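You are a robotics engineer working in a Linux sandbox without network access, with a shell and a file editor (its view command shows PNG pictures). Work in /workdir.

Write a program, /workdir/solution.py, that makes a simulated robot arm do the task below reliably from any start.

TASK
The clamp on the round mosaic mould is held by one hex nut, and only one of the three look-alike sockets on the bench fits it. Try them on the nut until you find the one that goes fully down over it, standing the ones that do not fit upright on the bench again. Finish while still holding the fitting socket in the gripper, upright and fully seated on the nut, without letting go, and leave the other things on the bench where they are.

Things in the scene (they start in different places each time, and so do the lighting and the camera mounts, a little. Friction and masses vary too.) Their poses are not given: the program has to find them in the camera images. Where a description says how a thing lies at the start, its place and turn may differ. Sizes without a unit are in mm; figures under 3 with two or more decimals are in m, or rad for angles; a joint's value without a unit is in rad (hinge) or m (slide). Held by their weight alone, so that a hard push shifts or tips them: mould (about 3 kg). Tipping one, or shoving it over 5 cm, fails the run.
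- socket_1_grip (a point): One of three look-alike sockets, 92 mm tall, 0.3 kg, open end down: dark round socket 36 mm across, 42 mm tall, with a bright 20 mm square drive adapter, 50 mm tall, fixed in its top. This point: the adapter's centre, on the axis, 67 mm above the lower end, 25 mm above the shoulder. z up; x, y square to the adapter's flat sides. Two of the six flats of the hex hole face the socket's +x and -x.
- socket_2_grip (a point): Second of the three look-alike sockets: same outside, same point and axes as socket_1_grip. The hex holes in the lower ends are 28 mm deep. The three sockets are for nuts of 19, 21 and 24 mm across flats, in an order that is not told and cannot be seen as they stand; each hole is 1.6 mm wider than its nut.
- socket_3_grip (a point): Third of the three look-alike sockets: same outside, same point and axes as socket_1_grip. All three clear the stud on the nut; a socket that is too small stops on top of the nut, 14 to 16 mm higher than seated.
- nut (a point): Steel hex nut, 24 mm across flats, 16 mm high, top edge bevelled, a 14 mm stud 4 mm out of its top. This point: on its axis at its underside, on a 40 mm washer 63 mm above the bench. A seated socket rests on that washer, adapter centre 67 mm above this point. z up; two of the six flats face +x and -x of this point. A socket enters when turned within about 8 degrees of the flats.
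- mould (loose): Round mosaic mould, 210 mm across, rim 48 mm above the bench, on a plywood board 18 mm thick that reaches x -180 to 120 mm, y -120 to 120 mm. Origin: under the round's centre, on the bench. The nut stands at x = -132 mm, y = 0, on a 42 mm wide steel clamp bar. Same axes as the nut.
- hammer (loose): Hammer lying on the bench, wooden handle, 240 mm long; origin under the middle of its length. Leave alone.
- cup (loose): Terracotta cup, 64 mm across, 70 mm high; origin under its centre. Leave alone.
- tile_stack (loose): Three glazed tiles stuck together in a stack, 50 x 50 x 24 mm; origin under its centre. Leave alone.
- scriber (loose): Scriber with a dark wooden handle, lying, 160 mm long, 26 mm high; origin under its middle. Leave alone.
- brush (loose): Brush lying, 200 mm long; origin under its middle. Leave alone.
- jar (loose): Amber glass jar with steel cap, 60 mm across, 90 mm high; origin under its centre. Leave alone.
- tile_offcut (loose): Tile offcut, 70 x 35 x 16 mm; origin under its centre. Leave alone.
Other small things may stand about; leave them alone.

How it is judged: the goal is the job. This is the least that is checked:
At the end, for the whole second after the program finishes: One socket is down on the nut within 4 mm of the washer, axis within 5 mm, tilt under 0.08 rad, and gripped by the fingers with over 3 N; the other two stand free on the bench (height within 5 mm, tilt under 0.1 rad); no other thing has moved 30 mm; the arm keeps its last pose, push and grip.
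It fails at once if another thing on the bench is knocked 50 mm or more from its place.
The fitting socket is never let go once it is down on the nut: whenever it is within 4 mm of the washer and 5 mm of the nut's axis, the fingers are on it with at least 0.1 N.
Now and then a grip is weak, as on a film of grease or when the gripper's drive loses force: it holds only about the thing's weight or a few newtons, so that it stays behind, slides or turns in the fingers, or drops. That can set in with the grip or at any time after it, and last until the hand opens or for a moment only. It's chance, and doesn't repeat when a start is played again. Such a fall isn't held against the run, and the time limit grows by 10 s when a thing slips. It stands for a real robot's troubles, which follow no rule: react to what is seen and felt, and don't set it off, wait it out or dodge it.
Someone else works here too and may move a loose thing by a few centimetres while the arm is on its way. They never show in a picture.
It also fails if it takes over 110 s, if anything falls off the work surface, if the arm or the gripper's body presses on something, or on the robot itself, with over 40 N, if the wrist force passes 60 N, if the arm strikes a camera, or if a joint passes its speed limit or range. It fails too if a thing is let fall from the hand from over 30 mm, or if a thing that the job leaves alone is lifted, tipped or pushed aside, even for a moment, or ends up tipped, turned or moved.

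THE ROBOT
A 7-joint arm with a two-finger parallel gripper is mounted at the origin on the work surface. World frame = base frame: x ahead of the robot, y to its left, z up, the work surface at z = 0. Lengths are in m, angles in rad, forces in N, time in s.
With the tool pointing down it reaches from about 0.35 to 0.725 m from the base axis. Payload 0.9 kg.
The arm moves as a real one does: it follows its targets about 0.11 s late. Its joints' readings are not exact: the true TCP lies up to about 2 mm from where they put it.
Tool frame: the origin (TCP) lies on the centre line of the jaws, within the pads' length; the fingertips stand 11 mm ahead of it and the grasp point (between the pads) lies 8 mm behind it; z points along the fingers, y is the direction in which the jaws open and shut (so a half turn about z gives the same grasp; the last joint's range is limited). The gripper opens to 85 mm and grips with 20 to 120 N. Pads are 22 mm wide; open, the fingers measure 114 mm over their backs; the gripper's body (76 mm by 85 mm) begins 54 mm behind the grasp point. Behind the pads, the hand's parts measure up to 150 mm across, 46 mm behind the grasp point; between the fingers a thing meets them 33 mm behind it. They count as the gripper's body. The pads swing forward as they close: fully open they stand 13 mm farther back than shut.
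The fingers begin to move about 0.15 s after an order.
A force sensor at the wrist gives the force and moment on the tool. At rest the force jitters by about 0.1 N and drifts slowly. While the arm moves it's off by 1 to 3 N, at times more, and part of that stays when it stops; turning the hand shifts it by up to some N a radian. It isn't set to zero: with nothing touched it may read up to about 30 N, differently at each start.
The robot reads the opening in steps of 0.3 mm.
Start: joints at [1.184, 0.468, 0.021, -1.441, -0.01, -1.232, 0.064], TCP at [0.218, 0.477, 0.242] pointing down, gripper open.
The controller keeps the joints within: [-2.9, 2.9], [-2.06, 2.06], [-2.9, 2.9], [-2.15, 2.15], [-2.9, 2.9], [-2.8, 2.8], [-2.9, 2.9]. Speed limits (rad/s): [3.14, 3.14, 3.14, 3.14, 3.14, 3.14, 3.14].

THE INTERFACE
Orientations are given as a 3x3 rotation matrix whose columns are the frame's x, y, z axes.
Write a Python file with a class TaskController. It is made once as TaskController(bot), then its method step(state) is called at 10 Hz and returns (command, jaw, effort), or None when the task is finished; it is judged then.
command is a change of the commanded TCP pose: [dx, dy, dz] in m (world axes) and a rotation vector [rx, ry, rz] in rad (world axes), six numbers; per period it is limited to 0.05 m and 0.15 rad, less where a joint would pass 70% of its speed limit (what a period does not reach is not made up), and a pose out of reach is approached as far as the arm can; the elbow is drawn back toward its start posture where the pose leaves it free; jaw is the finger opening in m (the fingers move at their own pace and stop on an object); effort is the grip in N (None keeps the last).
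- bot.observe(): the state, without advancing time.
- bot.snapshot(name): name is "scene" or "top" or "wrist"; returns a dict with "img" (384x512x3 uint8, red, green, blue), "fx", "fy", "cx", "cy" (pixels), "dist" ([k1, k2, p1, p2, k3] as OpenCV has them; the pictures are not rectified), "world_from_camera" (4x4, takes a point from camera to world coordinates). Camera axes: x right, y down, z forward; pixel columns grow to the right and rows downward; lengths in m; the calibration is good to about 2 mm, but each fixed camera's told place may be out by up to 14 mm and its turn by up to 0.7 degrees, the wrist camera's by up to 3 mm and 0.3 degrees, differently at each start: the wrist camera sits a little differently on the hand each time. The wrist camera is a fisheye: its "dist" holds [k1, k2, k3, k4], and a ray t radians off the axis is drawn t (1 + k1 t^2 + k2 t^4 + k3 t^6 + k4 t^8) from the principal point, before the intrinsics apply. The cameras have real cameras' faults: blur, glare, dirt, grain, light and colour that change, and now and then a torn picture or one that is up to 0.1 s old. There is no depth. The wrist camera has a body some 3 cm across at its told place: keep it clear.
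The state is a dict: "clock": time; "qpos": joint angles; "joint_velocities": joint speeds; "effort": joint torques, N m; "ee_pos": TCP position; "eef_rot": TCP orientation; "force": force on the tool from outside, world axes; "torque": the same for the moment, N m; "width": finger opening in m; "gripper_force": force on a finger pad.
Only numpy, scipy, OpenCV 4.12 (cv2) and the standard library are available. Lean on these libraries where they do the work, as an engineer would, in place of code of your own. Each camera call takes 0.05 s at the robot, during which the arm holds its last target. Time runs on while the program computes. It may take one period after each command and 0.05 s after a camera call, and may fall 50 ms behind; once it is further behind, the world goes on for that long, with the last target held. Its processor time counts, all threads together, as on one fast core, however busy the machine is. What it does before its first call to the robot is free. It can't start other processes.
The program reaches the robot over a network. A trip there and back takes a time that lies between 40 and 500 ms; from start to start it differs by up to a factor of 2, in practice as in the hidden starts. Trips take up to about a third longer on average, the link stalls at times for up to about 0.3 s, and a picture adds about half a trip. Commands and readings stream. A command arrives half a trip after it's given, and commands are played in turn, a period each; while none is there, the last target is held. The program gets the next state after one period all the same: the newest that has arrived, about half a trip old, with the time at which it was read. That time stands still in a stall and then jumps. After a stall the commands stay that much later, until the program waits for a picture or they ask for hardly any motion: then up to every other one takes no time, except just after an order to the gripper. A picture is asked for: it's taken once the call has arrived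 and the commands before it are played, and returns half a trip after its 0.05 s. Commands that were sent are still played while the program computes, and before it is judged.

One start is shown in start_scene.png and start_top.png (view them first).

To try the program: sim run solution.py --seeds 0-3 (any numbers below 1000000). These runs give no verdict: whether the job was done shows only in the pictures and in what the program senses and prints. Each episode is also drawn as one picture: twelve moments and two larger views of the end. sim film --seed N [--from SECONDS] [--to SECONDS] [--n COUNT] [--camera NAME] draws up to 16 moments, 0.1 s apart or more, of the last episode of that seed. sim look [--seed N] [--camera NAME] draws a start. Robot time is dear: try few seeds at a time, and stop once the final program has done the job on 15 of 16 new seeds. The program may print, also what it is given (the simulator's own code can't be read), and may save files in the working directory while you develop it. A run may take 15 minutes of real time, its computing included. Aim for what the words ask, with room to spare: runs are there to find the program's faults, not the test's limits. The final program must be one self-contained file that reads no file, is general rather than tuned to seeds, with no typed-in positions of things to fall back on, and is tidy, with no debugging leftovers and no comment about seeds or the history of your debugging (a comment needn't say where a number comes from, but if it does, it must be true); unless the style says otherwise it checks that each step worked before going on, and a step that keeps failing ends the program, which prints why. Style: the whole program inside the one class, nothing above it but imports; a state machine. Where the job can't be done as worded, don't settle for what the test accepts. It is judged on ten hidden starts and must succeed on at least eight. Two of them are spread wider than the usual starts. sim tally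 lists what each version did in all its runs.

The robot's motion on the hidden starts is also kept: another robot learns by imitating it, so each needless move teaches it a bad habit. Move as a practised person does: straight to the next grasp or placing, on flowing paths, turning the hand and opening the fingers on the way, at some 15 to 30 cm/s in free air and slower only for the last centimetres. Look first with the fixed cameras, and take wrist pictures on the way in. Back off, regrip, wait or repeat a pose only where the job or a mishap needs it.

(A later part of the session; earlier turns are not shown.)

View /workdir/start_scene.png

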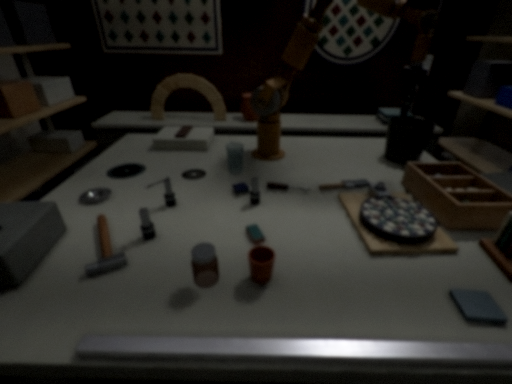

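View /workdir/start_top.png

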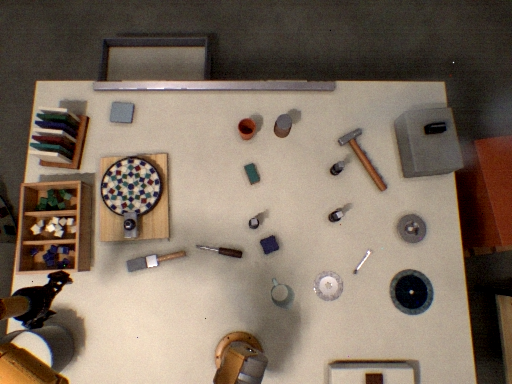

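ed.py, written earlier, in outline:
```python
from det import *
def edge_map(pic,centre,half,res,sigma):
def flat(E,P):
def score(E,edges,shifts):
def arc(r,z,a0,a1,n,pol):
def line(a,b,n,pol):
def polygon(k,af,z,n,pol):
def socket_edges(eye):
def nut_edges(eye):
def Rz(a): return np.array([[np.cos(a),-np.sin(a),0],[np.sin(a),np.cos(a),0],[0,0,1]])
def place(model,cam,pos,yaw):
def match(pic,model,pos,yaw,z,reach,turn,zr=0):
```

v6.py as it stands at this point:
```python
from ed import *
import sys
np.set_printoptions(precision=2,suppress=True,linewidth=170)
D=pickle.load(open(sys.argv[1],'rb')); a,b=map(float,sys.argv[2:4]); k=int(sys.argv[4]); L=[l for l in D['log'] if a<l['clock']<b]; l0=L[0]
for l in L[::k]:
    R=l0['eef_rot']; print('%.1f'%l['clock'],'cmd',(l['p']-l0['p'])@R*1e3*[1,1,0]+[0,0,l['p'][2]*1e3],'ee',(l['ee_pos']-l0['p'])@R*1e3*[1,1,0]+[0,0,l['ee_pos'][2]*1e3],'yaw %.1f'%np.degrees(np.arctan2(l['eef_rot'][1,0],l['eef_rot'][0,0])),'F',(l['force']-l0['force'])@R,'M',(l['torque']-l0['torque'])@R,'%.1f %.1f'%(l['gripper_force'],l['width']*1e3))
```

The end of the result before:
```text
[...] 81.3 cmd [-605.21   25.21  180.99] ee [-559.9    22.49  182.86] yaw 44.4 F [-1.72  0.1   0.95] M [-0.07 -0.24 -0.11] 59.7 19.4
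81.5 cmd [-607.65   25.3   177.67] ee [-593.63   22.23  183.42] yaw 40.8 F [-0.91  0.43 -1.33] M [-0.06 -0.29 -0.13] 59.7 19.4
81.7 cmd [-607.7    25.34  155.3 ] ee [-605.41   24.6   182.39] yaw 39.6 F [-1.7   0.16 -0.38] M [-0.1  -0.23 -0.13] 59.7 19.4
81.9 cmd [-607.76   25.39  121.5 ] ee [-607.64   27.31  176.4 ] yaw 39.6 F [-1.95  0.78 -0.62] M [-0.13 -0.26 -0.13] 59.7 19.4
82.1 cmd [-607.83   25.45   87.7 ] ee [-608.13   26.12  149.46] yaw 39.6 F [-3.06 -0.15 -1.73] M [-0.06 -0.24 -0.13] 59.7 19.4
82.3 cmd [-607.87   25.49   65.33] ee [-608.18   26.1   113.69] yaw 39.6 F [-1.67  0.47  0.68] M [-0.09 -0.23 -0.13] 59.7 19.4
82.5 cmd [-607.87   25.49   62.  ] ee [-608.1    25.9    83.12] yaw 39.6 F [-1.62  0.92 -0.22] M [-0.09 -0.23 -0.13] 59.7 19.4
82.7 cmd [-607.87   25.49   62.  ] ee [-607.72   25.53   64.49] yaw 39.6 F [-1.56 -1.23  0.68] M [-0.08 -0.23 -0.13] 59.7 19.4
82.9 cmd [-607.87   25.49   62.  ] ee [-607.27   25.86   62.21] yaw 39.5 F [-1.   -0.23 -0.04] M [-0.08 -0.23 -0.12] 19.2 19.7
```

```bash
cd /workdir; cat > c1.py <<'E'
from ed import *
np.set_printoptions(precision=2,suppress=True,linewidth=190)
Ts=[]
for f in sorted(glob.glob('d/p*.pkl')):
    p=pickle.load(open(f,'rb')); T=np.eye(4);T[:3,:3]=p['st']['eef_rot'];T[:3,3]=p['st']['ee_pos']; Ts.append(np.linalg.inv(T)@p['wrist']['world_from_camera'])
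M=np.mean(Ts,0); np.save('d/M.npy',M); print(M*1e3,np.std(Ts,0)[:3,3]*1e3)
for f in sorted(glob.glob('d/e3_*.pkl')):
    D=pickle.load(open(f,'rb'))
    for p in D['pics']:
        if p['tag']=='nut':
            T=p['world_from_camera']@np.linalg.inv(M); R=T[:3,:3]; ee=T[:3,3]; yaw=np.arctan2(R[1,0],R[0,0])
            h,hy,hs,_,_=match(p,socket_edges,ee-[0,0,.061],yaw,.05,.006,0,.004); off=(h-ee)@R
            d=p['c']-p['n']; n,ny,sc,_,_=match(p,nut_edges,p['n'],np.arctan2(d[1],d[0]),.07,.05,.3)
            n2,_,_,_,_=match(p,nut_edges,n,ny,.07,.004,.13,.006)
            tr=(n-p['true'])@p['R']
            pre=(p['q']-p['sg']['ee_pos'])@p['sg']['eef_rot']
            print(f[5:10],'lag',(p['st']['ee_pos']-ee)@R*1e3,'tilt',R[2,:2]*1e3,'off',off*1e3,'%.2f'%hs,'true',tr[:2]*1e3,'err',(off-tr)[:2]*1e3,'pre',pre*1e3,'nz %.1f'%(n2[2]*1e3),np.array(p['wid'])*1e3)
E
python3 c1.py
```

```text
[[   0.88 -948.96 -315.4    81.26]
 [1000.      1.03   -0.3    18.18]
 [   0.61 -315.4   948.96 -132.67]
 [   0.      0.      0.   1000.  ]] [0.01 0.02 0.02]
00326 lag [-0.26  0.58 -0.02] tilt [1.68 0.79] off [-1.33 -1.1  65.  ] 0.58 true [1.56 0.1 ] err [-2.89 -1.19] pre [ 0.18  0.23 61.15] nz -4.5 [ 9.79 10.55]
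00326 lag [ 0.18  0.78 -0.35] tilt [ 1.3  -0.08] off [-2.29 -1.37 64.  ] 0.57 true [  0.04 -10.65] err [-2.33  9.28] pre [-0.35  0.17 61.71] nz -6.4 [6.79 8.26]
00326 lag [-0.5   0.72 -0.11] tilt [1.57 0.73] off [-2.19 -1.21 63.  ] 0.56 true [0.   0.35] err [-2.2  -1.56] pre [-0.17 -0.04 60.71] nz -6.0 [12.19 12.45]
04109 lag [ 0.73 -0.13  0.1 ] tilt [2.06 0.14] off [-3.1   0.8  64.99] 0.40 true [-1.43  1.07] err [-1.66 -0.26] pre [-0.77  0.28 60.7 ] nz -4.5 [27.38  2.  ]
04922 lag [ 0.68 -0.75 -0.22] tilt [ 1.97 -0.04] off [-2.44 -0.8  64.5 ] 0.47 true [0.34 2.01] err [-2.78 -2.81] pre [-0.32 -0.04 60.9 ] nz -4.5 [9.62 6.24]
04922 lag [ 0.95 -0.18 -0.12] tilt [ 1.77 -0.22] off [ 1.31  3.55 65.  ] 0.16 true [0.74 3.12] err [0.57 0.44] pre [ 0.46  0.36 60.04] nz -4.1 [26.5  26.02]
09206 lag [ 1.79 -0.52 -0.1 ] tilt [1.38 0.  ] off [-2.4   1.23 63.  ] 0.49 true [-0.03  1.65] err [-2.38 -0.42] pre [ 0.08  0.23 60.56] nz -6.8 [7.75 8.32]
09206 lag [ 0.81  0.46 -0.24] tilt [-0.08 -1.28] off [-2.17  1.23 64.75] 0.52 true [0.91 2.1 ] err [-3.07 -0.86] pre [-0.3   0.11 61.63] nz -7.1 [10.04  9.49]
09206 lag [ 1.47  1.15 -0.05] tilt [2.05 0.21] off [-2.87  1.26 63.74] 0.52 true [-1.35 -4.06] err [-1.52  5.32] pre [-0.85 -0.03 61.23] nz -6.4 [1.26 0.23]
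09290 lag [ 0.79 -0.03 -0.02] tilt [1.69 0.23] off [-0.84  1.35 60.  ] 0.52 true [0.71 1.19] err [-1.55  0.16] pre [-0.2   0.12 61.01] nz -1.9 [ 9.67 10.63]
09290 lag [0.7  0.12 0.33] tilt [ 2.95 -0.57] off [ 0.08  1.34 61.25] 0.54 true [2.04 1.04] err [-1.96  0.3 ] pre [-0.24  0.06 61.75] nz 0.0 [12.61 14.06]
20611 lag [ 1.62 -0.84 -0.25] tilt [ 0.99 -0.74] off [-1.88  0.03 65.25] 0.48 true [ 1.02 -0.46] err [-2.9   0.49] pre [-0.34 -0.17 61.23] nz -7.5 [12.7  14.23]
```

```bash
cd /workdir; python3 v6.py d/e3_00326.pkl 80.5 90 2; echo; python3 v6.py d/e3_20611.pkl 22.4 31 2;echo; python3 v6.py d/e3_04109.pkl 22.4 31 2; echo;  python3 v6.py d/e3_00326.pkl 13 24 2
```

```text
80.6 cmd [  0.     0.   140.48] ee [  0.27   1.83 141.06] yaw 74.9 F [0. 0. 0.] M [0. 0. 0.] 58.9 19.4
80.8 cmd [  0.    -1.   140.48] ee [  0.26   1.56 141.28] yaw 74.8 F [-0.37  1.89  0.11] M [-0.4   0.01 -0.  ] 58.9 19.4
81.0 cmd [  0.    -0.81 140.48] ee [  0.22   1.12 141.47] yaw 74.8 F [-0.19  4.9   0.79] M [-1.07  0.01  0.  ] 59.0 19.4
81.2 cmd [ -0.     3.13 140.48] ee [  0.18   0.87 141.65] yaw 74.8 F [-0.4   6.32  1.38] M [-1.44  0.01  0.  ] 59.0 19.4
81.4 cmd [ -0.     7.08 140.48] ee [  0.19   0.85 141.67] yaw 74.8 F [-0.48  6.11  1.  ] M [-1.38  0.02 -0.  ] 59.0 19.4
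81.6 cmd [ -0.     7.76 140.48] ee [ -0.12   2.54 142.36] yaw 74.9 F [-1.11 -0.16 -0.01] M [ 0.16  0.01 -0.01] 59.2 19.4
81.8 cmd [ -0.     7.76 139.88] ee [  0.23   6.52 141.23] yaw 74.8 F [-0.78 -0.46  0.07] M [ 0.13  0.03 -0.01] 59.2 19.4
82.0 cmd [ -0.     7.76 138.68] ee [  0.42   7.24 140.98] yaw 74.8 F [-0.84 -0.59 -0.14] M [ 0.13  0.02 -0.01] 59.2 19.4
82.2 cmd [ -0.     7.76 137.48] ee [  0.11   7.38 140.28] yaw 74.8 F [-0.74 -0.56 -0.06] M [ 0.14  0.02 -0.01] 59.2 19.4
82.4 cmd [ -0.01   7.76 136.28] ee [  0.68   8.13 139.35] yaw 74.9 F [-0.81 -0.61 -0.06] M [ 0.14  0.02 -0.01] 59.2 19.4
82.6 cmd [ -0.01   7.76 135.08] ee [  0.89   8.46 138.44] yaw 74.9 F [-1.8  -1.09 -1.6 ] M [ 0.34 -0.2  -0.02] 59.4 19.4
82.8 cmd [ -0.01   7.76 133.88] ee [  0.43   8.09 137.18] yaw 74.9 F [-2.43 -2.18 -7.15] M [ 0.62 -0.45 -0.02] 60.0 19.4
83.0 cmd [ -0.01   7.76 133.88] ee [  0.38   8.04 136.39] yaw 74.9 F [-4.12 -2.36 -3.23] M [ 0.59 -0.62 -0.04] 59.6 19.4
83.2 cmd [ -0.01   7.76 133.88] ee [  0.25   7.92 134.88] yaw 74.9 F [-3.2  -2.71 -8.43] M [ 0.69 -0.63 -0.04] 60.1 19.4
83.4 cmd [ -0.     7.76 137.18] ee [  0.25   7.93 134.87] yaw 74.9 F [-3.31 -2.84 -8.96] M [ 0.75 -0.64 -0.04] 60.2 19.4
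83.6 cmd [ -0.     7.76 140.48] ee [  0.27   7.92 134.88] yaw 74.9 F [-3.24 -2.97 -8.79] M [ 0.74 -0.64 -0.05] 60.2 19.4
83.8 cmd [ -0.     7.76 140.48] ee [ -0.06   7.66 135.12] yaw 74.9 F [-0.03  3.89  7.31] M [-0.95  0.21 -0.04] 58.6 19.4
84.0 cmd [ -0.     7.76 140.48] ee [ -0.48   7.11 139.41] yaw 75.6 F [-0.34 -1.   -0.75] M [ 0.16  0.01 -0.01] 59.4 19.4
84.2 cmd [ -0.     7.76 140.48] ee [  1.13   8.47 141.48] yaw 80.2 F [-1.46 -0.99 -0.57] M [ 0.1   0.02 -0.01] 59.5 19.4
84.4 cmd [ -0.     7.76 140.48] ee [  1.05   8.48 141.63] yaw 88.5 F [-0.69 -0.08  0.09] M [ 0.09 -0.02 -0.02] 59.4 19.4
84.6 cmd [ -0.     7.76 140.48] ee [  0.88   8.35 141.67] yaw 97.0 F [-0.89  0.52 -0.49] M [ 0.05 -0.03 -0.03] 59.3 19.4
84.8 cmd [ -0.     7.76 140.48] ee [  0.82   8.3  141.68] yaw 102.9 F [ 0.44 -0.26  0.1 ] M [ 0.02 -0.03 -0.03] 59.3 19.4
85.0 cmd [ -0.     7.76 139.28] ee [  0.68   8.17 141.4 ] yaw 104.8 F [-0.84  0.48  0.15] M [ 0.01 -0.03 -0.03] 59.3 19.4
85.2 cmd [ -0.     7.76 138.08] ee [ -0.22   8.8  141.54] yaw 104.9 F [-0.5   0.26  0.13] M [ 0.01 -0.05 -0.04] 59.3 19.4
85.4 cmd [ -0.01   7.76 136.88] ee [  0.3    8.39 141.43] yaw 104.9 F [-0.82  0.45 -0.04] M [ 0.01 -0.03 -0.04] 59.3 19.4
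85.6 cmd [ -0.01   7.76 135.68] ee [  0.3    7.95 139.16] yaw 104.9 F [-0.84  0.18 -0.43] M [ 0.02 -0.03 -0.03] 59.3 19.4
85.8 cmd [ -0.01   7.76 134.48] ee [  0.19   7.76 137.29] yaw 104.9 F [-0.19 -0.08 -0.32] M [-0.02 -0.04 -0.03] 59.3 19.4
86.0 cmd [ -0.01   7.76 133.28] ee [  0.1    7.95 135.93] yaw 104.9 F [-0.47  1.03 -0.07] M [-0.2   0.01 -0.03] 59.4 19.4
86.2 cmd [ -0.01   7.76 132.08] ee [  0.1    7.96 134.82] yaw 104.9 F [-0.25  1.28 -0.32] M [-0.29  0.01 -0.03] 59.4 19.4
86.4 cmd [ -0.01   7.76 130.88] ee [  0.13   7.96 133.51] yaw 104.9 F [-0.73  1.82  0.1 ] M [-0.37  0.01 -0.02] 59.4 19.4
86.6 cmd [ -0.02   7.76 129.68] ee [  0.14   7.96 132.34] yaw 104.9 F [-0.79  1.67 -0.24] M [-0.38 -0.03 -0.01] 59.4 19.4
86.8 cmd [ -0.02   7.76 128.48] ee [  0.21   7.95 131.25] yaw 104.9 F [-0.53  1.65 -0.24] M [-0.35 -0.11 -0.02] 59.4 19.4
87.0 cmd [ -0.02   7.76 127.28] ee [  0.3    8.03 130.09] yaw 104.9 F [-1.74  1.25 -0.59] M [-0.29 -0.2  -0.01] 59.4 19.4
87.2 cmd [ -0.02   7.76 126.08] ee [  0.49   8.14 129.02] yaw 104.9 F [-1.36  1.4  -0.59] M [-0.27 -0.21 -0.02] 59.4 19.4
87.4 cmd [ -0.02   7.76 124.88] ee [  0.37   8.09 127.68] yaw 104.9 F [-1.42  1.72 -0.38] M [-0.33 -0.2  -0.02] 59.4 19.4
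87.6 cmd [ -0.02   7.76 123.68] ee [  0.24   8.02 126.5 ] yaw 104.9 F [-1.5   1.71 -0.2 ] M [-0.37 -0.21 -0.02] 59.4 19.4
87.8 cmd [ -0.02   7.76 122.48] ee [  0.24   8.   125.31] yaw 104.9 F [-1.26  2.14 -0.14] M [-0.41 -0.21 -0.01] 59.4 19.4
88.0 cmd [ -0.03   7.76 121.28] ee [  0.25   8.01 124.11] yaw 104.9 F [-1.25  2.14 -0.78] M [-0.45 -0.22 -0.01] 59.4 19.4
88.2 cmd [ -0.03   7.76 120.68] ee [  0.26   8.05 123.63] yaw 104.9 F [ -2.23   0.69 -10.29] M [ 0.05 -0.4  -0.02] 60.7 19.4
88.4 cmd [ -0.03   7.76 120.68] ee [  0.32   8.08 123.6 ] yaw 104.9 F [ -3.    -1.07 -17.79] M [ 0.49 -0.59 -0.03] 61.6 19.4

22.4 cmd [  0.     0.   141.16] ee [ -0.    -5.36 142.93] yaw 72.4 F [0. 0. 0.] M [0. 0. 0.] 59.7 19.4
22.6 cmd [  0.     0.   141.16] ee [  0.39  -1.19 141.9 ] yaw 72.3 F [-0.7   0.24 -0.55] M [-0.03  0.01  0.01] 59.7 19.4
22.9 cmd [ -0.    -0.   139.96] ee [  0.43  -0.47 141.7 ] yaw 72.4 F [-1.    0.03 -0.57] M [-0.02  0.01 -0.  ] 59.7 19.4
23.1 cmd [ -0.    -0.   138.76] ee [  0.12  -0.33 140.97] yaw 72.4 F [-0.76  0.27 -0.97] M [-0.02 -0.   -0.  ] 59.7 19.4
23.2 cmd [ -0.    -0.   137.56] ee [  0.65   0.4  140.1 ] yaw 72.4 F [-0.88  0.08 -1.18] M [-0.01 -0.    0.01] 59.7 19.4
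23.4 cmd [ -0.01  -0.   136.36] ee [  0.9    0.82 139.17] yaw 72.4 F [-1.55 -0.22 -2.12] M [ 0.12 -0.15  0.01] 59.8 19.4
23.6 cmd [ -0.01  -0.   135.16] ee [  0.4    0.35 137.81] yaw 72.4 F [-2.44 -1.17 -5.99] M [ 0.34 -0.38  0.01] 60.4 19.4
23.8 cmd [ -0.01  -0.   135.16] ee [  0.41   0.43 137.35] yaw 72.4 F [ -3.14  -2.15 -11.31] M [ 0.66 -0.6   0.01] 61.1 19.4
24.1 cmd [ -0.01  -0.   135.16] ee [  0.4    0.45 137.19] yaw 72.4 F [ -3.33  -2.61 -12.17] M [ 0.71 -0.64  0.  ] 61.2 19.4
24.2 cmd [ -0.    -0.   138.16] ee [  0.45   0.4  137.21] yaw 72.5 F [ -3.51  -2.5  -12.22] M [ 0.71 -0.66  0.  ] 61.2 19.4
24.4 cmd [  0.     0.   141.16] ee [  0.37   0.39 137.25] yaw 72.5 F [ -2.3   -0.96 -10.73] M [ 0.32 -0.39  0.01] 61.1 19.4
24.6 cmd [  0.     0.   141.16] ee [ -0.05  -0.12 138.12] yaw 72.5 F [ 0.56  1.58 -1.8 ] M [-0.34  0.21  0.01] 59.9 19.4
24.9 cmd [  0.     0.   141.16] ee [  0.13  -0.31 140.23] yaw 74.9 F [-1.28  0.64 -1.72] M [-0.01  0.    0.  ] 59.6 19.4
25.1 cmd [  0.     0.   141.16] ee [  1.1    0.77 141.5 ] yaw 81.5 F [-1.77  1.11  0.82] M [-0.02  0.   -0.01] 59.6 19.4
25.2 cmd [  0.     0.   141.16] ee [  0.83   0.52 141.48] yaw 90.1 F [ 0.01  0.19 -0.31] M [-0.   -0.02 -0.03] 59.7 19.4
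25.4 cmd [  0.     0.   141.16] ee [  0.72   0.43 141.49] yaw 97.8 F [-0.41  0.13  0.29] M [-0.02 -0.03 -0.05] 59.7 19.4
25.6 cmd [  0.     0.   141.16] ee [  0.55   0.31 141.5 ] yaw 101.9 F [-1.3   0.98 -0.01] M [-0.02 -0.04 -0.06] 59.7 19.4
25.9 cmd [ -0.    -0.   139.96] ee [  0.02   0.69 141.6 ] yaw 102.5 F [-1.48  1.23 -0.54] M [-0.03 -0.04 -0.06] 59.7 19.4
26.1 cmd [ -0.    -0.   138.76] ee [ -0.21   0.63 141.7 ] yaw 102.4 F [-0.65  0.72 -0.84] M [-0.   -0.02 -0.06] 59.7 19.4
26.2 cmd [ -0.    -0.   137.56] ee [  0.28   0.32 141.33] yaw 102.5 F [-0.72  0.74 -0.73] M [-0.   -0.04 -0.05] 59.7 19.4
26.4 cmd [ -0.01  -0.   136.36] ee [  0.15  -0.04 138.82] yaw 102.4 F [-1.08  0.11 -0.64] M [-0.   -0.02 -0.06] 59.7 19.4
26.6 cmd [ -0.01  -0.   135.16] ee [  0.1   -0.16 137.1 ] yaw 102.4 F [-1.    0.7  -0.62] M [ 0.   -0.03 -0.06] 59.7 19.4
26.9 cmd [ -0.01  -0.   133.96] ee [  0.06  -0.18 135.81] yaw 102.4 F [-0.69  0.38 -0.67] M [ 0.   -0.03 -0.06] 59.7 19.4
27.1 cmd [ -0.01  -0.   132.76] ee [  0.08  -0.16 134.6 ] yaw 102.4 F [-0.82  0.24 -0.95] M [ 0.   -0.02 -0.06] 59.7 19.4
27.2 cmd [ -0.01  -0.   131.56] ee [  0.12  -0.09 133.43] yaw 102.4 F [-0.7   0.72 -1.24] M [-0.02 -0.02 -0.06] 59.7 19.4
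27.4 cmd [ -0.01  -0.01 130.36] ee [  0.2    0.01 132.3 ] yaw 102.4 F [-1.02  0.77 -0.91] M [-0.01 -0.03 -0.06] 59.7 19.4
27.6 cmd [ -0.02  -0.01 129.16] ee [  0.32   0.12 131.21] yaw 102.4 F [-1.2   0.25 -0.85] M [-0.01 -0.04 -0.05] 59.7 19.4
27.9 cmd [ -0.02  -0.01 127.96] ee [  0.43   0.26 130.12] yaw 102.4 F [-1.3   0.96 -0.97] M [-0.01 -0.03 -0.05] 59.7 19.4
28.1 cmd [ -0.02  -0.01 126.76] ee [  0.53   0.43 129.04] yaw 102.4 F [-1.08  0.52 -0.38] M [-0.01 -0.04 -0.05] 59.7 19.4
28.2 cmd [ -0.02  -0.01 125.56] ee [  0.59   0.58 127.96] yaw 102.4 F [-1.53  0.46 -0.59] M [ 0.05 -0.11 -0.04] 59.7 19.4
28.4 cmd [ -0.02  -0.01 124.36] ee [  0.56   0.59 126.78] yaw 102.4 F [-1.19  0.76 -0.8 ] M [ 0.02 -0.1  -0.06] 59.7 19.4
28.6 cmd [ -0.02  -0.01 123.16] ee [  0.54   0.28 125.32] yaw 102.4 F [-1.39  0.54 -1.14] M [ 0.   -0.03 -0.06] 59.7 19.4
28.9 cmd [ -0.03  -0.01 121.96] ee [  0.41   0.18 124.21] yaw 102.4 F [-1.29 -0.14 -5.88] M [ 0.16 -0.02 -0.05] 60.1 19.4
29.1 cmd [ -0.03  -0.01 121.96] ee [  0.39   0.39 124.14] yaw 102.4 F [ -1.85  -2.08 -13.27] M [ 0.51 -0.18 -0.06] 61.0 19.4
29.2 cmd [ -0.03  -0.01 121.96] ee [  0.4    0.4  124.14] yaw 102.4 F [ -1.58  -2.02 -13.89] M [ 0.48 -0.13 -0.07] 61.0 19.4

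22.4 cmd [  0.     0.   138.69] ee [  0.64  -2.53 139.54] yaw 49.8 F [0. 0. 0.] M [0. 0. 0.] 59.7 19.4
22.6 cmd [ -0.    -0.   138.09] ee [ -0.01  -1.68 139.41] yaw 49.9 F [ 0.47 -3.32  1.16] M [0.85 0.11 0.02] 59.6 19.4
22.9 cmd [ -0.    -0.01 136.89] ee [ -0.31  -1.01 139.64] yaw 49.7 F [-0.19 -4.91  3.14] M [1.22 0.   0.03] 59.3 19.4
23.0 cmd [ -0.01  -0.01 135.69] ee [ -0.16  -0.42 138.82] yaw 49.7 F [ 0.13 -5.59 -0.51] M [1.46 0.04 0.02] 59.8 19.4
23.2 cmd [ -0.01  -0.01 135.09] ee [  0.52  -0.17 138.08] yaw 49.7 F [-0.84 -7.46 -4.71] M [ 1.87 -0.15  0.03] 60.4 19.4
23.4 cmd [ -0.01  -0.01 135.09] ee [  1.19  -0.24 136.55] yaw 49.7 F [-1.26 -7.15 -2.03] M [ 1.9  -0.29  0.04] 59.9 19.4
23.6 cmd [ -0.01  -0.01 136.02] ee [  1.3   -0.23 136.24] yaw 49.7 F [-0.88 -8.25 -3.  ] M [ 2.06 -0.14  0.03] 60.2 19.4
23.8 cmd [  0.     0.   138.69] ee [  1.2   -0.23 136.04] yaw 49.7 F [-0.32 -7.81 -3.75] M [ 2.   -0.    0.02] 60.2 19.4
24.1 cmd [  0.     0.   138.69] ee [  0.46  -0.33 136.05] yaw 49.7 F [ 0.51 -6.1  -0.3 ] M [1.58 0.18 0.02] 59.9 19.4
24.2 cmd [  0.     0.   138.69] ee [ -0.86  -0.34 136.34] yaw 50.8 F [ 0.08 -6.23  8.19] M [ 1.5  -0.02  0.05] 58.9 19.4
24.4 cmd [  0.     0.   138.69] ee [ -0.75  -0.44 137.23] yaw 55.9 F [-0.31 -6.98  6.58] M [ 1.72 -0.25  0.  ] 59.2 19.4
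24.6 cmd [  0.     0.   138.69] ee [ -0.72  -0.62 137.67] yaw 64.1 F [-0.64 -6.61  5.2 ] M [ 1.81 -0.26 -0.04] 59.4 19.4
24.9 cmd [  0.     0.   138.69] ee [ -0.72  -0.52 137.9 ] yaw 72.8 F [-1.59 -6.    3.77] M [ 1.72 -0.12 -0.03] 59.3 19.4
25.0 cmd [  0.     0.   138.69] ee [ -0.81  -0.3  137.97] yaw 78.2 F [-1.06 -6.61  3.73] M [ 1.68 -0.13 -0.01] 59.3 19.4
25.2 cmd [ -0.    -0.   137.49] ee [ -0.71  -0.16 138.34] yaw 79.7 F [-1.68 -6.56  2.78] M [ 1.74 -0.26 -0.01] 59.4 19.4
25.4 cmd [ -0.01  -0.01 136.29] ee [ -0.96   0.13 138.46] yaw 79.7 F [-1.69 -7.71  2.34] M [ 2.   -0.28  0.  ] 59.6 19.4
25.6 cmd [ -0.01  -0.01 135.09] ee [ -0.84   0.05 138.61] yaw 79.7 F [-2.32 -7.1   2.33] M [ 1.91 -0.47 -0.  ] 59.6 19.4
25.8 cmd [ -0.01  -0.01 133.89] ee [ -0.32  -0.56 137.23] yaw 79.7 F [-3.54 -8.45  2.91] M [ 2.2  -0.74  0.01] 59.6 19.4
26.0 cmd [ -0.01  -0.02 132.69] ee [ -0.28  -0.68 134.89] yaw 79.7 F [-3.72 -9.13  2.61] M [ 2.32 -0.75 -0.01] 59.5 19.4
26.2 cmd [ -0.02  -0.02 131.49] ee [ -0.31  -0.65 133.66] yaw 79.7 F [-3.59 -9.38  3.1 ] M [ 2.36 -0.79 -0.  ] 59.4 19.4
26.4 cmd [ -0.02  -0.02 130.29] ee [ -0.3   -0.67 132.45] yaw 79.7 F [-3.67 -9.15  3.43] M [ 2.36 -0.8   0.  ] 59.4 19.4
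26.6 cmd [ -0.02  -0.03 129.09] ee [ -0.28  -0.68 131.26] yaw 79.7 F [-3.76 -9.49  2.77] M [ 2.4  -0.84  0.  ] 59.4 19.4
26.8 cmd [ -0.02  -0.03 127.89] ee [ -0.28  -0.69 130.16] yaw 79.7 F [-4.26 -9.71  2.61] M [ 2.44 -0.9   0.01] 59.5 19.4
27.1 cmd [ -0.03  -0.03 126.69] ee [ -0.26  -0.67 128.96] yaw 79.7 F [-4.52 -9.3   2.95] M [ 2.45 -0.97 -0.01] 59.5 19.4
27.2 cmd [ -0.03  -0.04 125.49] ee [ -0.15  -0.73 127.88] yaw 79.7 F [ -4.86 -10.04   2.46] M [ 2.49 -1.02 -0.  ] 59.5 19.4
27.4 cmd [ -0.03  -0.04 124.29] ee [ -0.05  -0.77 126.72] yaw 79.7 F [ -4.86 -10.12   2.57] M [ 2.56 -1.05  0.  ] 59.5 19.4
27.6 cmd [ -0.03  -0.05 123.09] ee [  0.12  -0.84 125.68] yaw 79.7 F [ -5.25 -10.68   2.3 ] M [ 2.62 -1.1   0.  ] 59.5 19.4
27.8 cmd [ -0.04  -0.05 121.89] ee [  0.21  -0.91 125.13] yaw 79.7 F [ -6.53 -11.56  -3.37] M [ 2.84 -1.34 -0.  ] 60.3 19.4
28.0 cmd [ -0.04  -0.05 121.89] ee [  0.46  -1.   124.8 ] yaw 79.7 F [ -7.48 -12.7   -7.91] M [ 3.06 -1.45 -0.01] 60.7 19.4
28.2 cmd [ -0.04  -0.05 121.89] ee [  0.6   -1.11 124.14] yaw 79.7 F [ -6.63 -12.42  -7.04] M [ 3.04 -1.31  0.01] 60.4 19.4

13.0 cmd [  0.    0.  139.5] ee [ -0.24  -0.44 142.19] yaw 72.6 F [0. 0. 0.] M [0. 0. 0.] 64.4 19.4
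13.2 cmd [ -0.    0.  138.5] ee [  0.19   0.17 142.07] yaw 72.6 F [-0.62 -0.94 -4.63] M [ 0.22 -0.14 -0.01] 65.0 19.4
13.4 cmd [ -0.    0.  138.5] ee [  0.41   0.39 141.93] yaw 72.6 F [ -1.53  -2.16 -11.77] M [ 0.61 -0.36 -0.01] 65.9 19.4
13.6 cmd [ -0.     0.   139.31] ee [  0.48   0.61 141.84] yaw 72.6 F [ -2.17  -3.14 -17.13] M [ 0.92 -0.54 -0.01] 66.5 19.4
13.8 cmd [  0.    -0.   142.86] ee [  0.54   0.81 141.84] yaw 72.6 F [ -2.44  -3.77 -18.93] M [ 1.05 -0.63 -0.01] 66.8 19.4
14.0 cmd [  0.    -0.   143.67] ee [  0.56   0.8  141.87] yaw 72.6 F [ -2.63  -4.06 -17.88] M [ 1.04 -0.67 -0.01] 66.7 19.4
14.2 cmd [  0.    -0.   143.67] ee [  0.9    1.11 142.22] yaw 72.6 F [-0.7  -0.38 -3.93] M [ 0.08 -0.18 -0.  ] 64.9 19.4
14.4 cmd [  0.26  -0.   143.67] ee [  0.4   -0.07 142.84] yaw 72.6 F [-0.18  0.21 -0.03] M [-0.01 -0.01  0.01] 64.4 19.4
14.6 cmd [  1.    -0.   143.67] ee [  0.31  -0.01 143.43] yaw 72.6 F [ 0.1   0.04 -0.02] M [-0.01  0.01  0.  ] 64.4 19.4
14.8 cmd [  2.    -0.   143.67] ee [  0.26   0.02 143.82] yaw 72.6 F [ 0.01 -0.17  0.13] M [-0.02  0.    0.  ] 64.4 19.4
15.0 cmd [  3.    -0.   143.67] ee [  1.03   0.12 144.57] yaw 72.6 F [-0.14 -0.31 -0.36] M [-0. -0. -0.] 64.4 19.4
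15.2 cmd [  4.    -0.   143.67] ee [  1.84   0.2  145.02] yaw 72.6 F [-0.21 -0.32 -0.39] M [-0.01 -0.01 -0.  ] 64.4 19.4
15.4 cmd [  5.    -0.   143.67] ee [  2.75   0.1  144.46] yaw 72.6 F [-0.02 -0.52 -0.2 ] M [-0.01  0.    0.  ] 64.4 19.4
15.6 cmd [  6.    -0.   143.67] ee [  3.69   0.08 144.28] yaw 72.6 F [-0.26 -0.19 -0.51] M [-0.02 -0.1   0.01] 64.4 19.4
15.8 cmd [  7.    -0.   143.67] ee [  3.98   0.09 144.14] yaw 72.6 F [-2.05 -0.24 -0.69] M [ 0.   -0.44 -0.  ] 64.4 19.4
16.0 cmd [  6.62  -0.   143.67] ee [  4.35   0.14 144.06] yaw 72.6 F [-4.16 -0.2  -0.99] M [ 0.01 -0.97 -0.  ] 64.4 19.4
16.2 cmd [  1.99  -0.   143.67] ee [  4.74   0.15 143.95] yaw 72.6 F [-6.55 -0.32 -1.51] M [ 0.04 -1.5  -0.01] 64.5 19.4
16.4 cmd [ -1.    -0.   143.67] ee [  4.91   0.2  143.84] yaw 72.5 F [-7.1  -0.53 -1.34] M [ 0.02 -1.69 -0.02] 64.5 19.4
16.6 cmd [ -2.    -0.   143.67] ee [  4.57   0.27 143.81] yaw 72.5 F [-4.93 -0.41 -1.32] M [ 0.   -1.18 -0.01] 64.5 19.4
16.8 cmd [ -3.    -0.   143.67] ee [  3.59  -0.91 142.98] yaw 72.7 F [-0.54 -0.4  -0.35] M [-0.01 -0.07  0.  ] 64.4 19.4
17.0 cmd [ -4.    -0.   143.67] ee [  0.52  -0.47 144.1 ] yaw 72.7 F [-0.32 -0.31 -0.62] M [-0.02 -0.01  0.01] 64.4 19.4
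17.2 cmd [ -5.    -0.   143.67] ee [ -1.55  -0.11 144.19] yaw 72.6 F [ 0.02 -0.52 -0.71] M [-0.01 -0.    0.  ] 64.4 19.4
17.4 cmd [ -6.    -0.   143.67] ee [ -3.     0.05 144.24] yaw 72.6 F [ 0.12 -0.01 -0.38] M [-0.01  0.    0.  ] 64.4 19.4
17.6 cmd [ -7.    -0.   143.67] ee [ -3.92   0.09 144.25] yaw 72.6 F [-0.25 -0.66 -0.25] M [-0.01  0.    0.  ] 64.4 19.4
17.8 cmd [ -8.    -0.   143.67] ee [ -5.1    0.08 144.25] yaw 72.6 F [ 0.1  -0.48  0.12] M [-0.01  0.    0.  ] 64.4 19.4
18.0 cmd [ -9.    -0.   143.67] ee [ -5.49   0.07 144.33] yaw 72.6 F [ 1.45 -0.27 -0.04] M [-0.02  0.36  0.01] 64.4 19.4
18.2 cmd [-10.    -0.   143.67] ee [ -5.88   0.   144.42] yaw 72.6 F [ 3.37 -0.03  0.54] M [-0.04  0.85  0.01] 64.4 19.4
18.4 cmd [ -7.64   0.25 143.67] ee [ -6.33  -0.03 144.49] yaw 72.6 F [5.72 0.24 1.2 ] M [-0.05  1.42  0.01] 64.3 19.4
18.6 cmd [ -3.26   0.74 143.67] ee [ -6.63  -0.04 144.63] yaw 72.6 F [7.08 0.23 1.23] M [-0.05  1.69  0.01] 64.3 19.4
18.8 cmd [ -0.9    1.   143.67] ee [ -6.75  -0.07 144.65] yaw 72.6 F [ 7.39 -0.11  1.29] M [-0.03  1.76  0.01] 64.3 19.4
19.0 cmd [ -0.9    2.   143.67] ee [ -6.64   0.33 145.54] yaw 72.5 F [-0.37 -1.61 -3.53] M [ 0.3   0.15 -0.01] 64.7 19.4
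19.2 cmd [ -0.9    3.   143.67] ee [ -4.18   2.28 145.71] yaw 72.3 F [-0.4  -0.61 -5.72] M [ 0.09 -0.19 -0.01] 64.9 19.4
19.4 cmd [ -0.9    4.   143.67] ee [ -2.4    1.77 143.76] yaw 72.4 F [-0.24 -0.53 -0.73] M [ 0.01 -0.01 -0.  ] 64.4 19.4
19.6 cmd [ -0.9    5.   143.67] ee [ -1.48   2.68 144.06] yaw 72.4 F [ 0.45 -0.98 -0.58] M [0.03 0.02 0.01] 64.4 19.4
19.8 cmd [ -0.9    6.   143.67] ee [ -0.53   3.09 144.21] yaw 72.6 F [-0.35 -1.   -0.47] M [ 0.08 -0.08 -0.  ] 64.4 19.4
20.0 cmd [ -0.9    7.   143.67] ee [ -0.12   3.09 143.99] yaw 72.7 F [-0.98 -1.99 -0.66] M [ 0.36 -0.21 -0.  ] 64.4 19.4
20.2 cmd [ -0.9    6.61 143.67] ee [ -0.49   3.74 143.76] yaw 72.7 F [-0.86 -5.52 -1.14] M [ 1.25 -0.15 -0.01] 64.4 19.4
20.4 cmd [ -0.9    1.99 143.67] ee [ -0.49   4.   143.62] yaw 72.7 F [-0.77 -7.78 -1.84] M [ 1.78 -0.11 -0.01] 64.5 19.4
20.6 cmd [ -0.9   -1.   143.67] ee [ -0.49   4.18 143.43] yaw 72.8 F [-0.68 -8.91 -2.17] M [ 2.1  -0.09 -0.03] 64.5 19.4
20.8 cmd [ -0.9   -2.   143.67] ee [ -0.58   4.03 143.24] yaw 72.7 F [-0.42 -6.57 -1.74] M [ 1.56  0.02 -0.01] 64.6 19.4
21.0 cmd [ -0.9   -3.   143.67] ee [  0.25   2.16 143.15] yaw 72.6 F [-0.18 -0.78 -0.14] M [-0.03  0.01  0.  ] 64.4 19.4
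21.2 cmd [ -0.9   -4.   143.67] ee [ -0.55  -0.24 144.19] yaw 72.7 F [-0.35 -0.1  -0.44] M [-0.01  0.   -0.  ] 64.4 19.4
21.4 cmd [ -0.9   -5.   143.67] ee [ -0.59  -1.87 144.22] yaw 72.6 F [-0.15 -0.21  0.03] M [-0.01 -0.    0.01] 64.4 19.4
21.6 cmd [ -0.9   -6.   143.67] ee [ -0.58  -3.25 144.28] yaw 72.6 F [-0.31 -0.41  0.07] M [-0.01 -0.   -0.01] 64.4 19.4
21.8 cmd [ -0.9   -7.   143.67] ee [ -0.6   -4.32 144.27] yaw 72.6 F [-0.05 -0.42 -0.15] M [-0.01  0.    0.  ] 64.4 19.4
22.0 cmd [ -0.9   -8.   143.67] ee [ -0.62  -5.3  144.25] yaw 72.6 F [-0.16 -0.26 -0.4 ] M [-0.01 -0.   -0.  ] 64.4 19.4
22.2 cmd [ -0.9   -9.   143.67] ee [ -0.62  -6.36 144.24] yaw 72.6 F [-0.54 -0.76 -0.5 ] M [-0.01 -0.01 -0.01] 64.4 19.4
22.4 cmd [ -0.9  -10.   143.67] ee [ -0.69  -7.09 144.31] yaw 72.6 F [-0.13  0.68 -0.05] M [-0.23 -0.04  0.01] 64.3 19.4
22.6 cmd [ -0.9  -11.   143.67] ee [ -0.74  -7.39 144.51] yaw 72.5 F [-0.17  2.9   0.44] M [-0.74 -0.07  0.02] 64.3 19.4
22.8 cmd [ -0.9   -7.86 143.67] ee [ -0.72  -7.81 144.69] yaw 72.5 F [-0.83  5.41  0.97] M [-1.41 -0.1   0.02] 64.1 19.4
23.0 cmd [ -0.9   -3.01 143.67] ee [ -0.74  -8.1  144.86] yaw 72.5 F [-0.69  6.87  1.09] M [-1.76 -0.11  0.03] 64.1 19.4
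23.2 cmd [ -0.9   -2.08 143.67] ee [ -0.78  -8.17 144.96] yaw 72.5 F [-0.51  6.91  0.73] M [-1.76 -0.08  0.04] 64.0 19.4
23.4 cmd [ -0.9   -2.08 143.07] ee [ -0.86  -7.33 145.82] yaw 72.6 F [-0.12 -0.65 -0.53] M [-0.07  0.01  0.01] 64.4 19.4
23.6 cmd [ -0.9   -2.08 141.87] ee [ -0.62  -3.49 144.67] yaw 72.5 F [-0.48 -0.47  0.07] M [-0.03  0.    0.  ] 64.4 19.4
23.8 cmd [ -0.9   -2.08 140.67] ee [ -0.71  -2.81 143.78] yaw 72.5 F [-0.43 -0.04  0.11] M [-0.02 -0.01  0.01] 64.4 19.4
```

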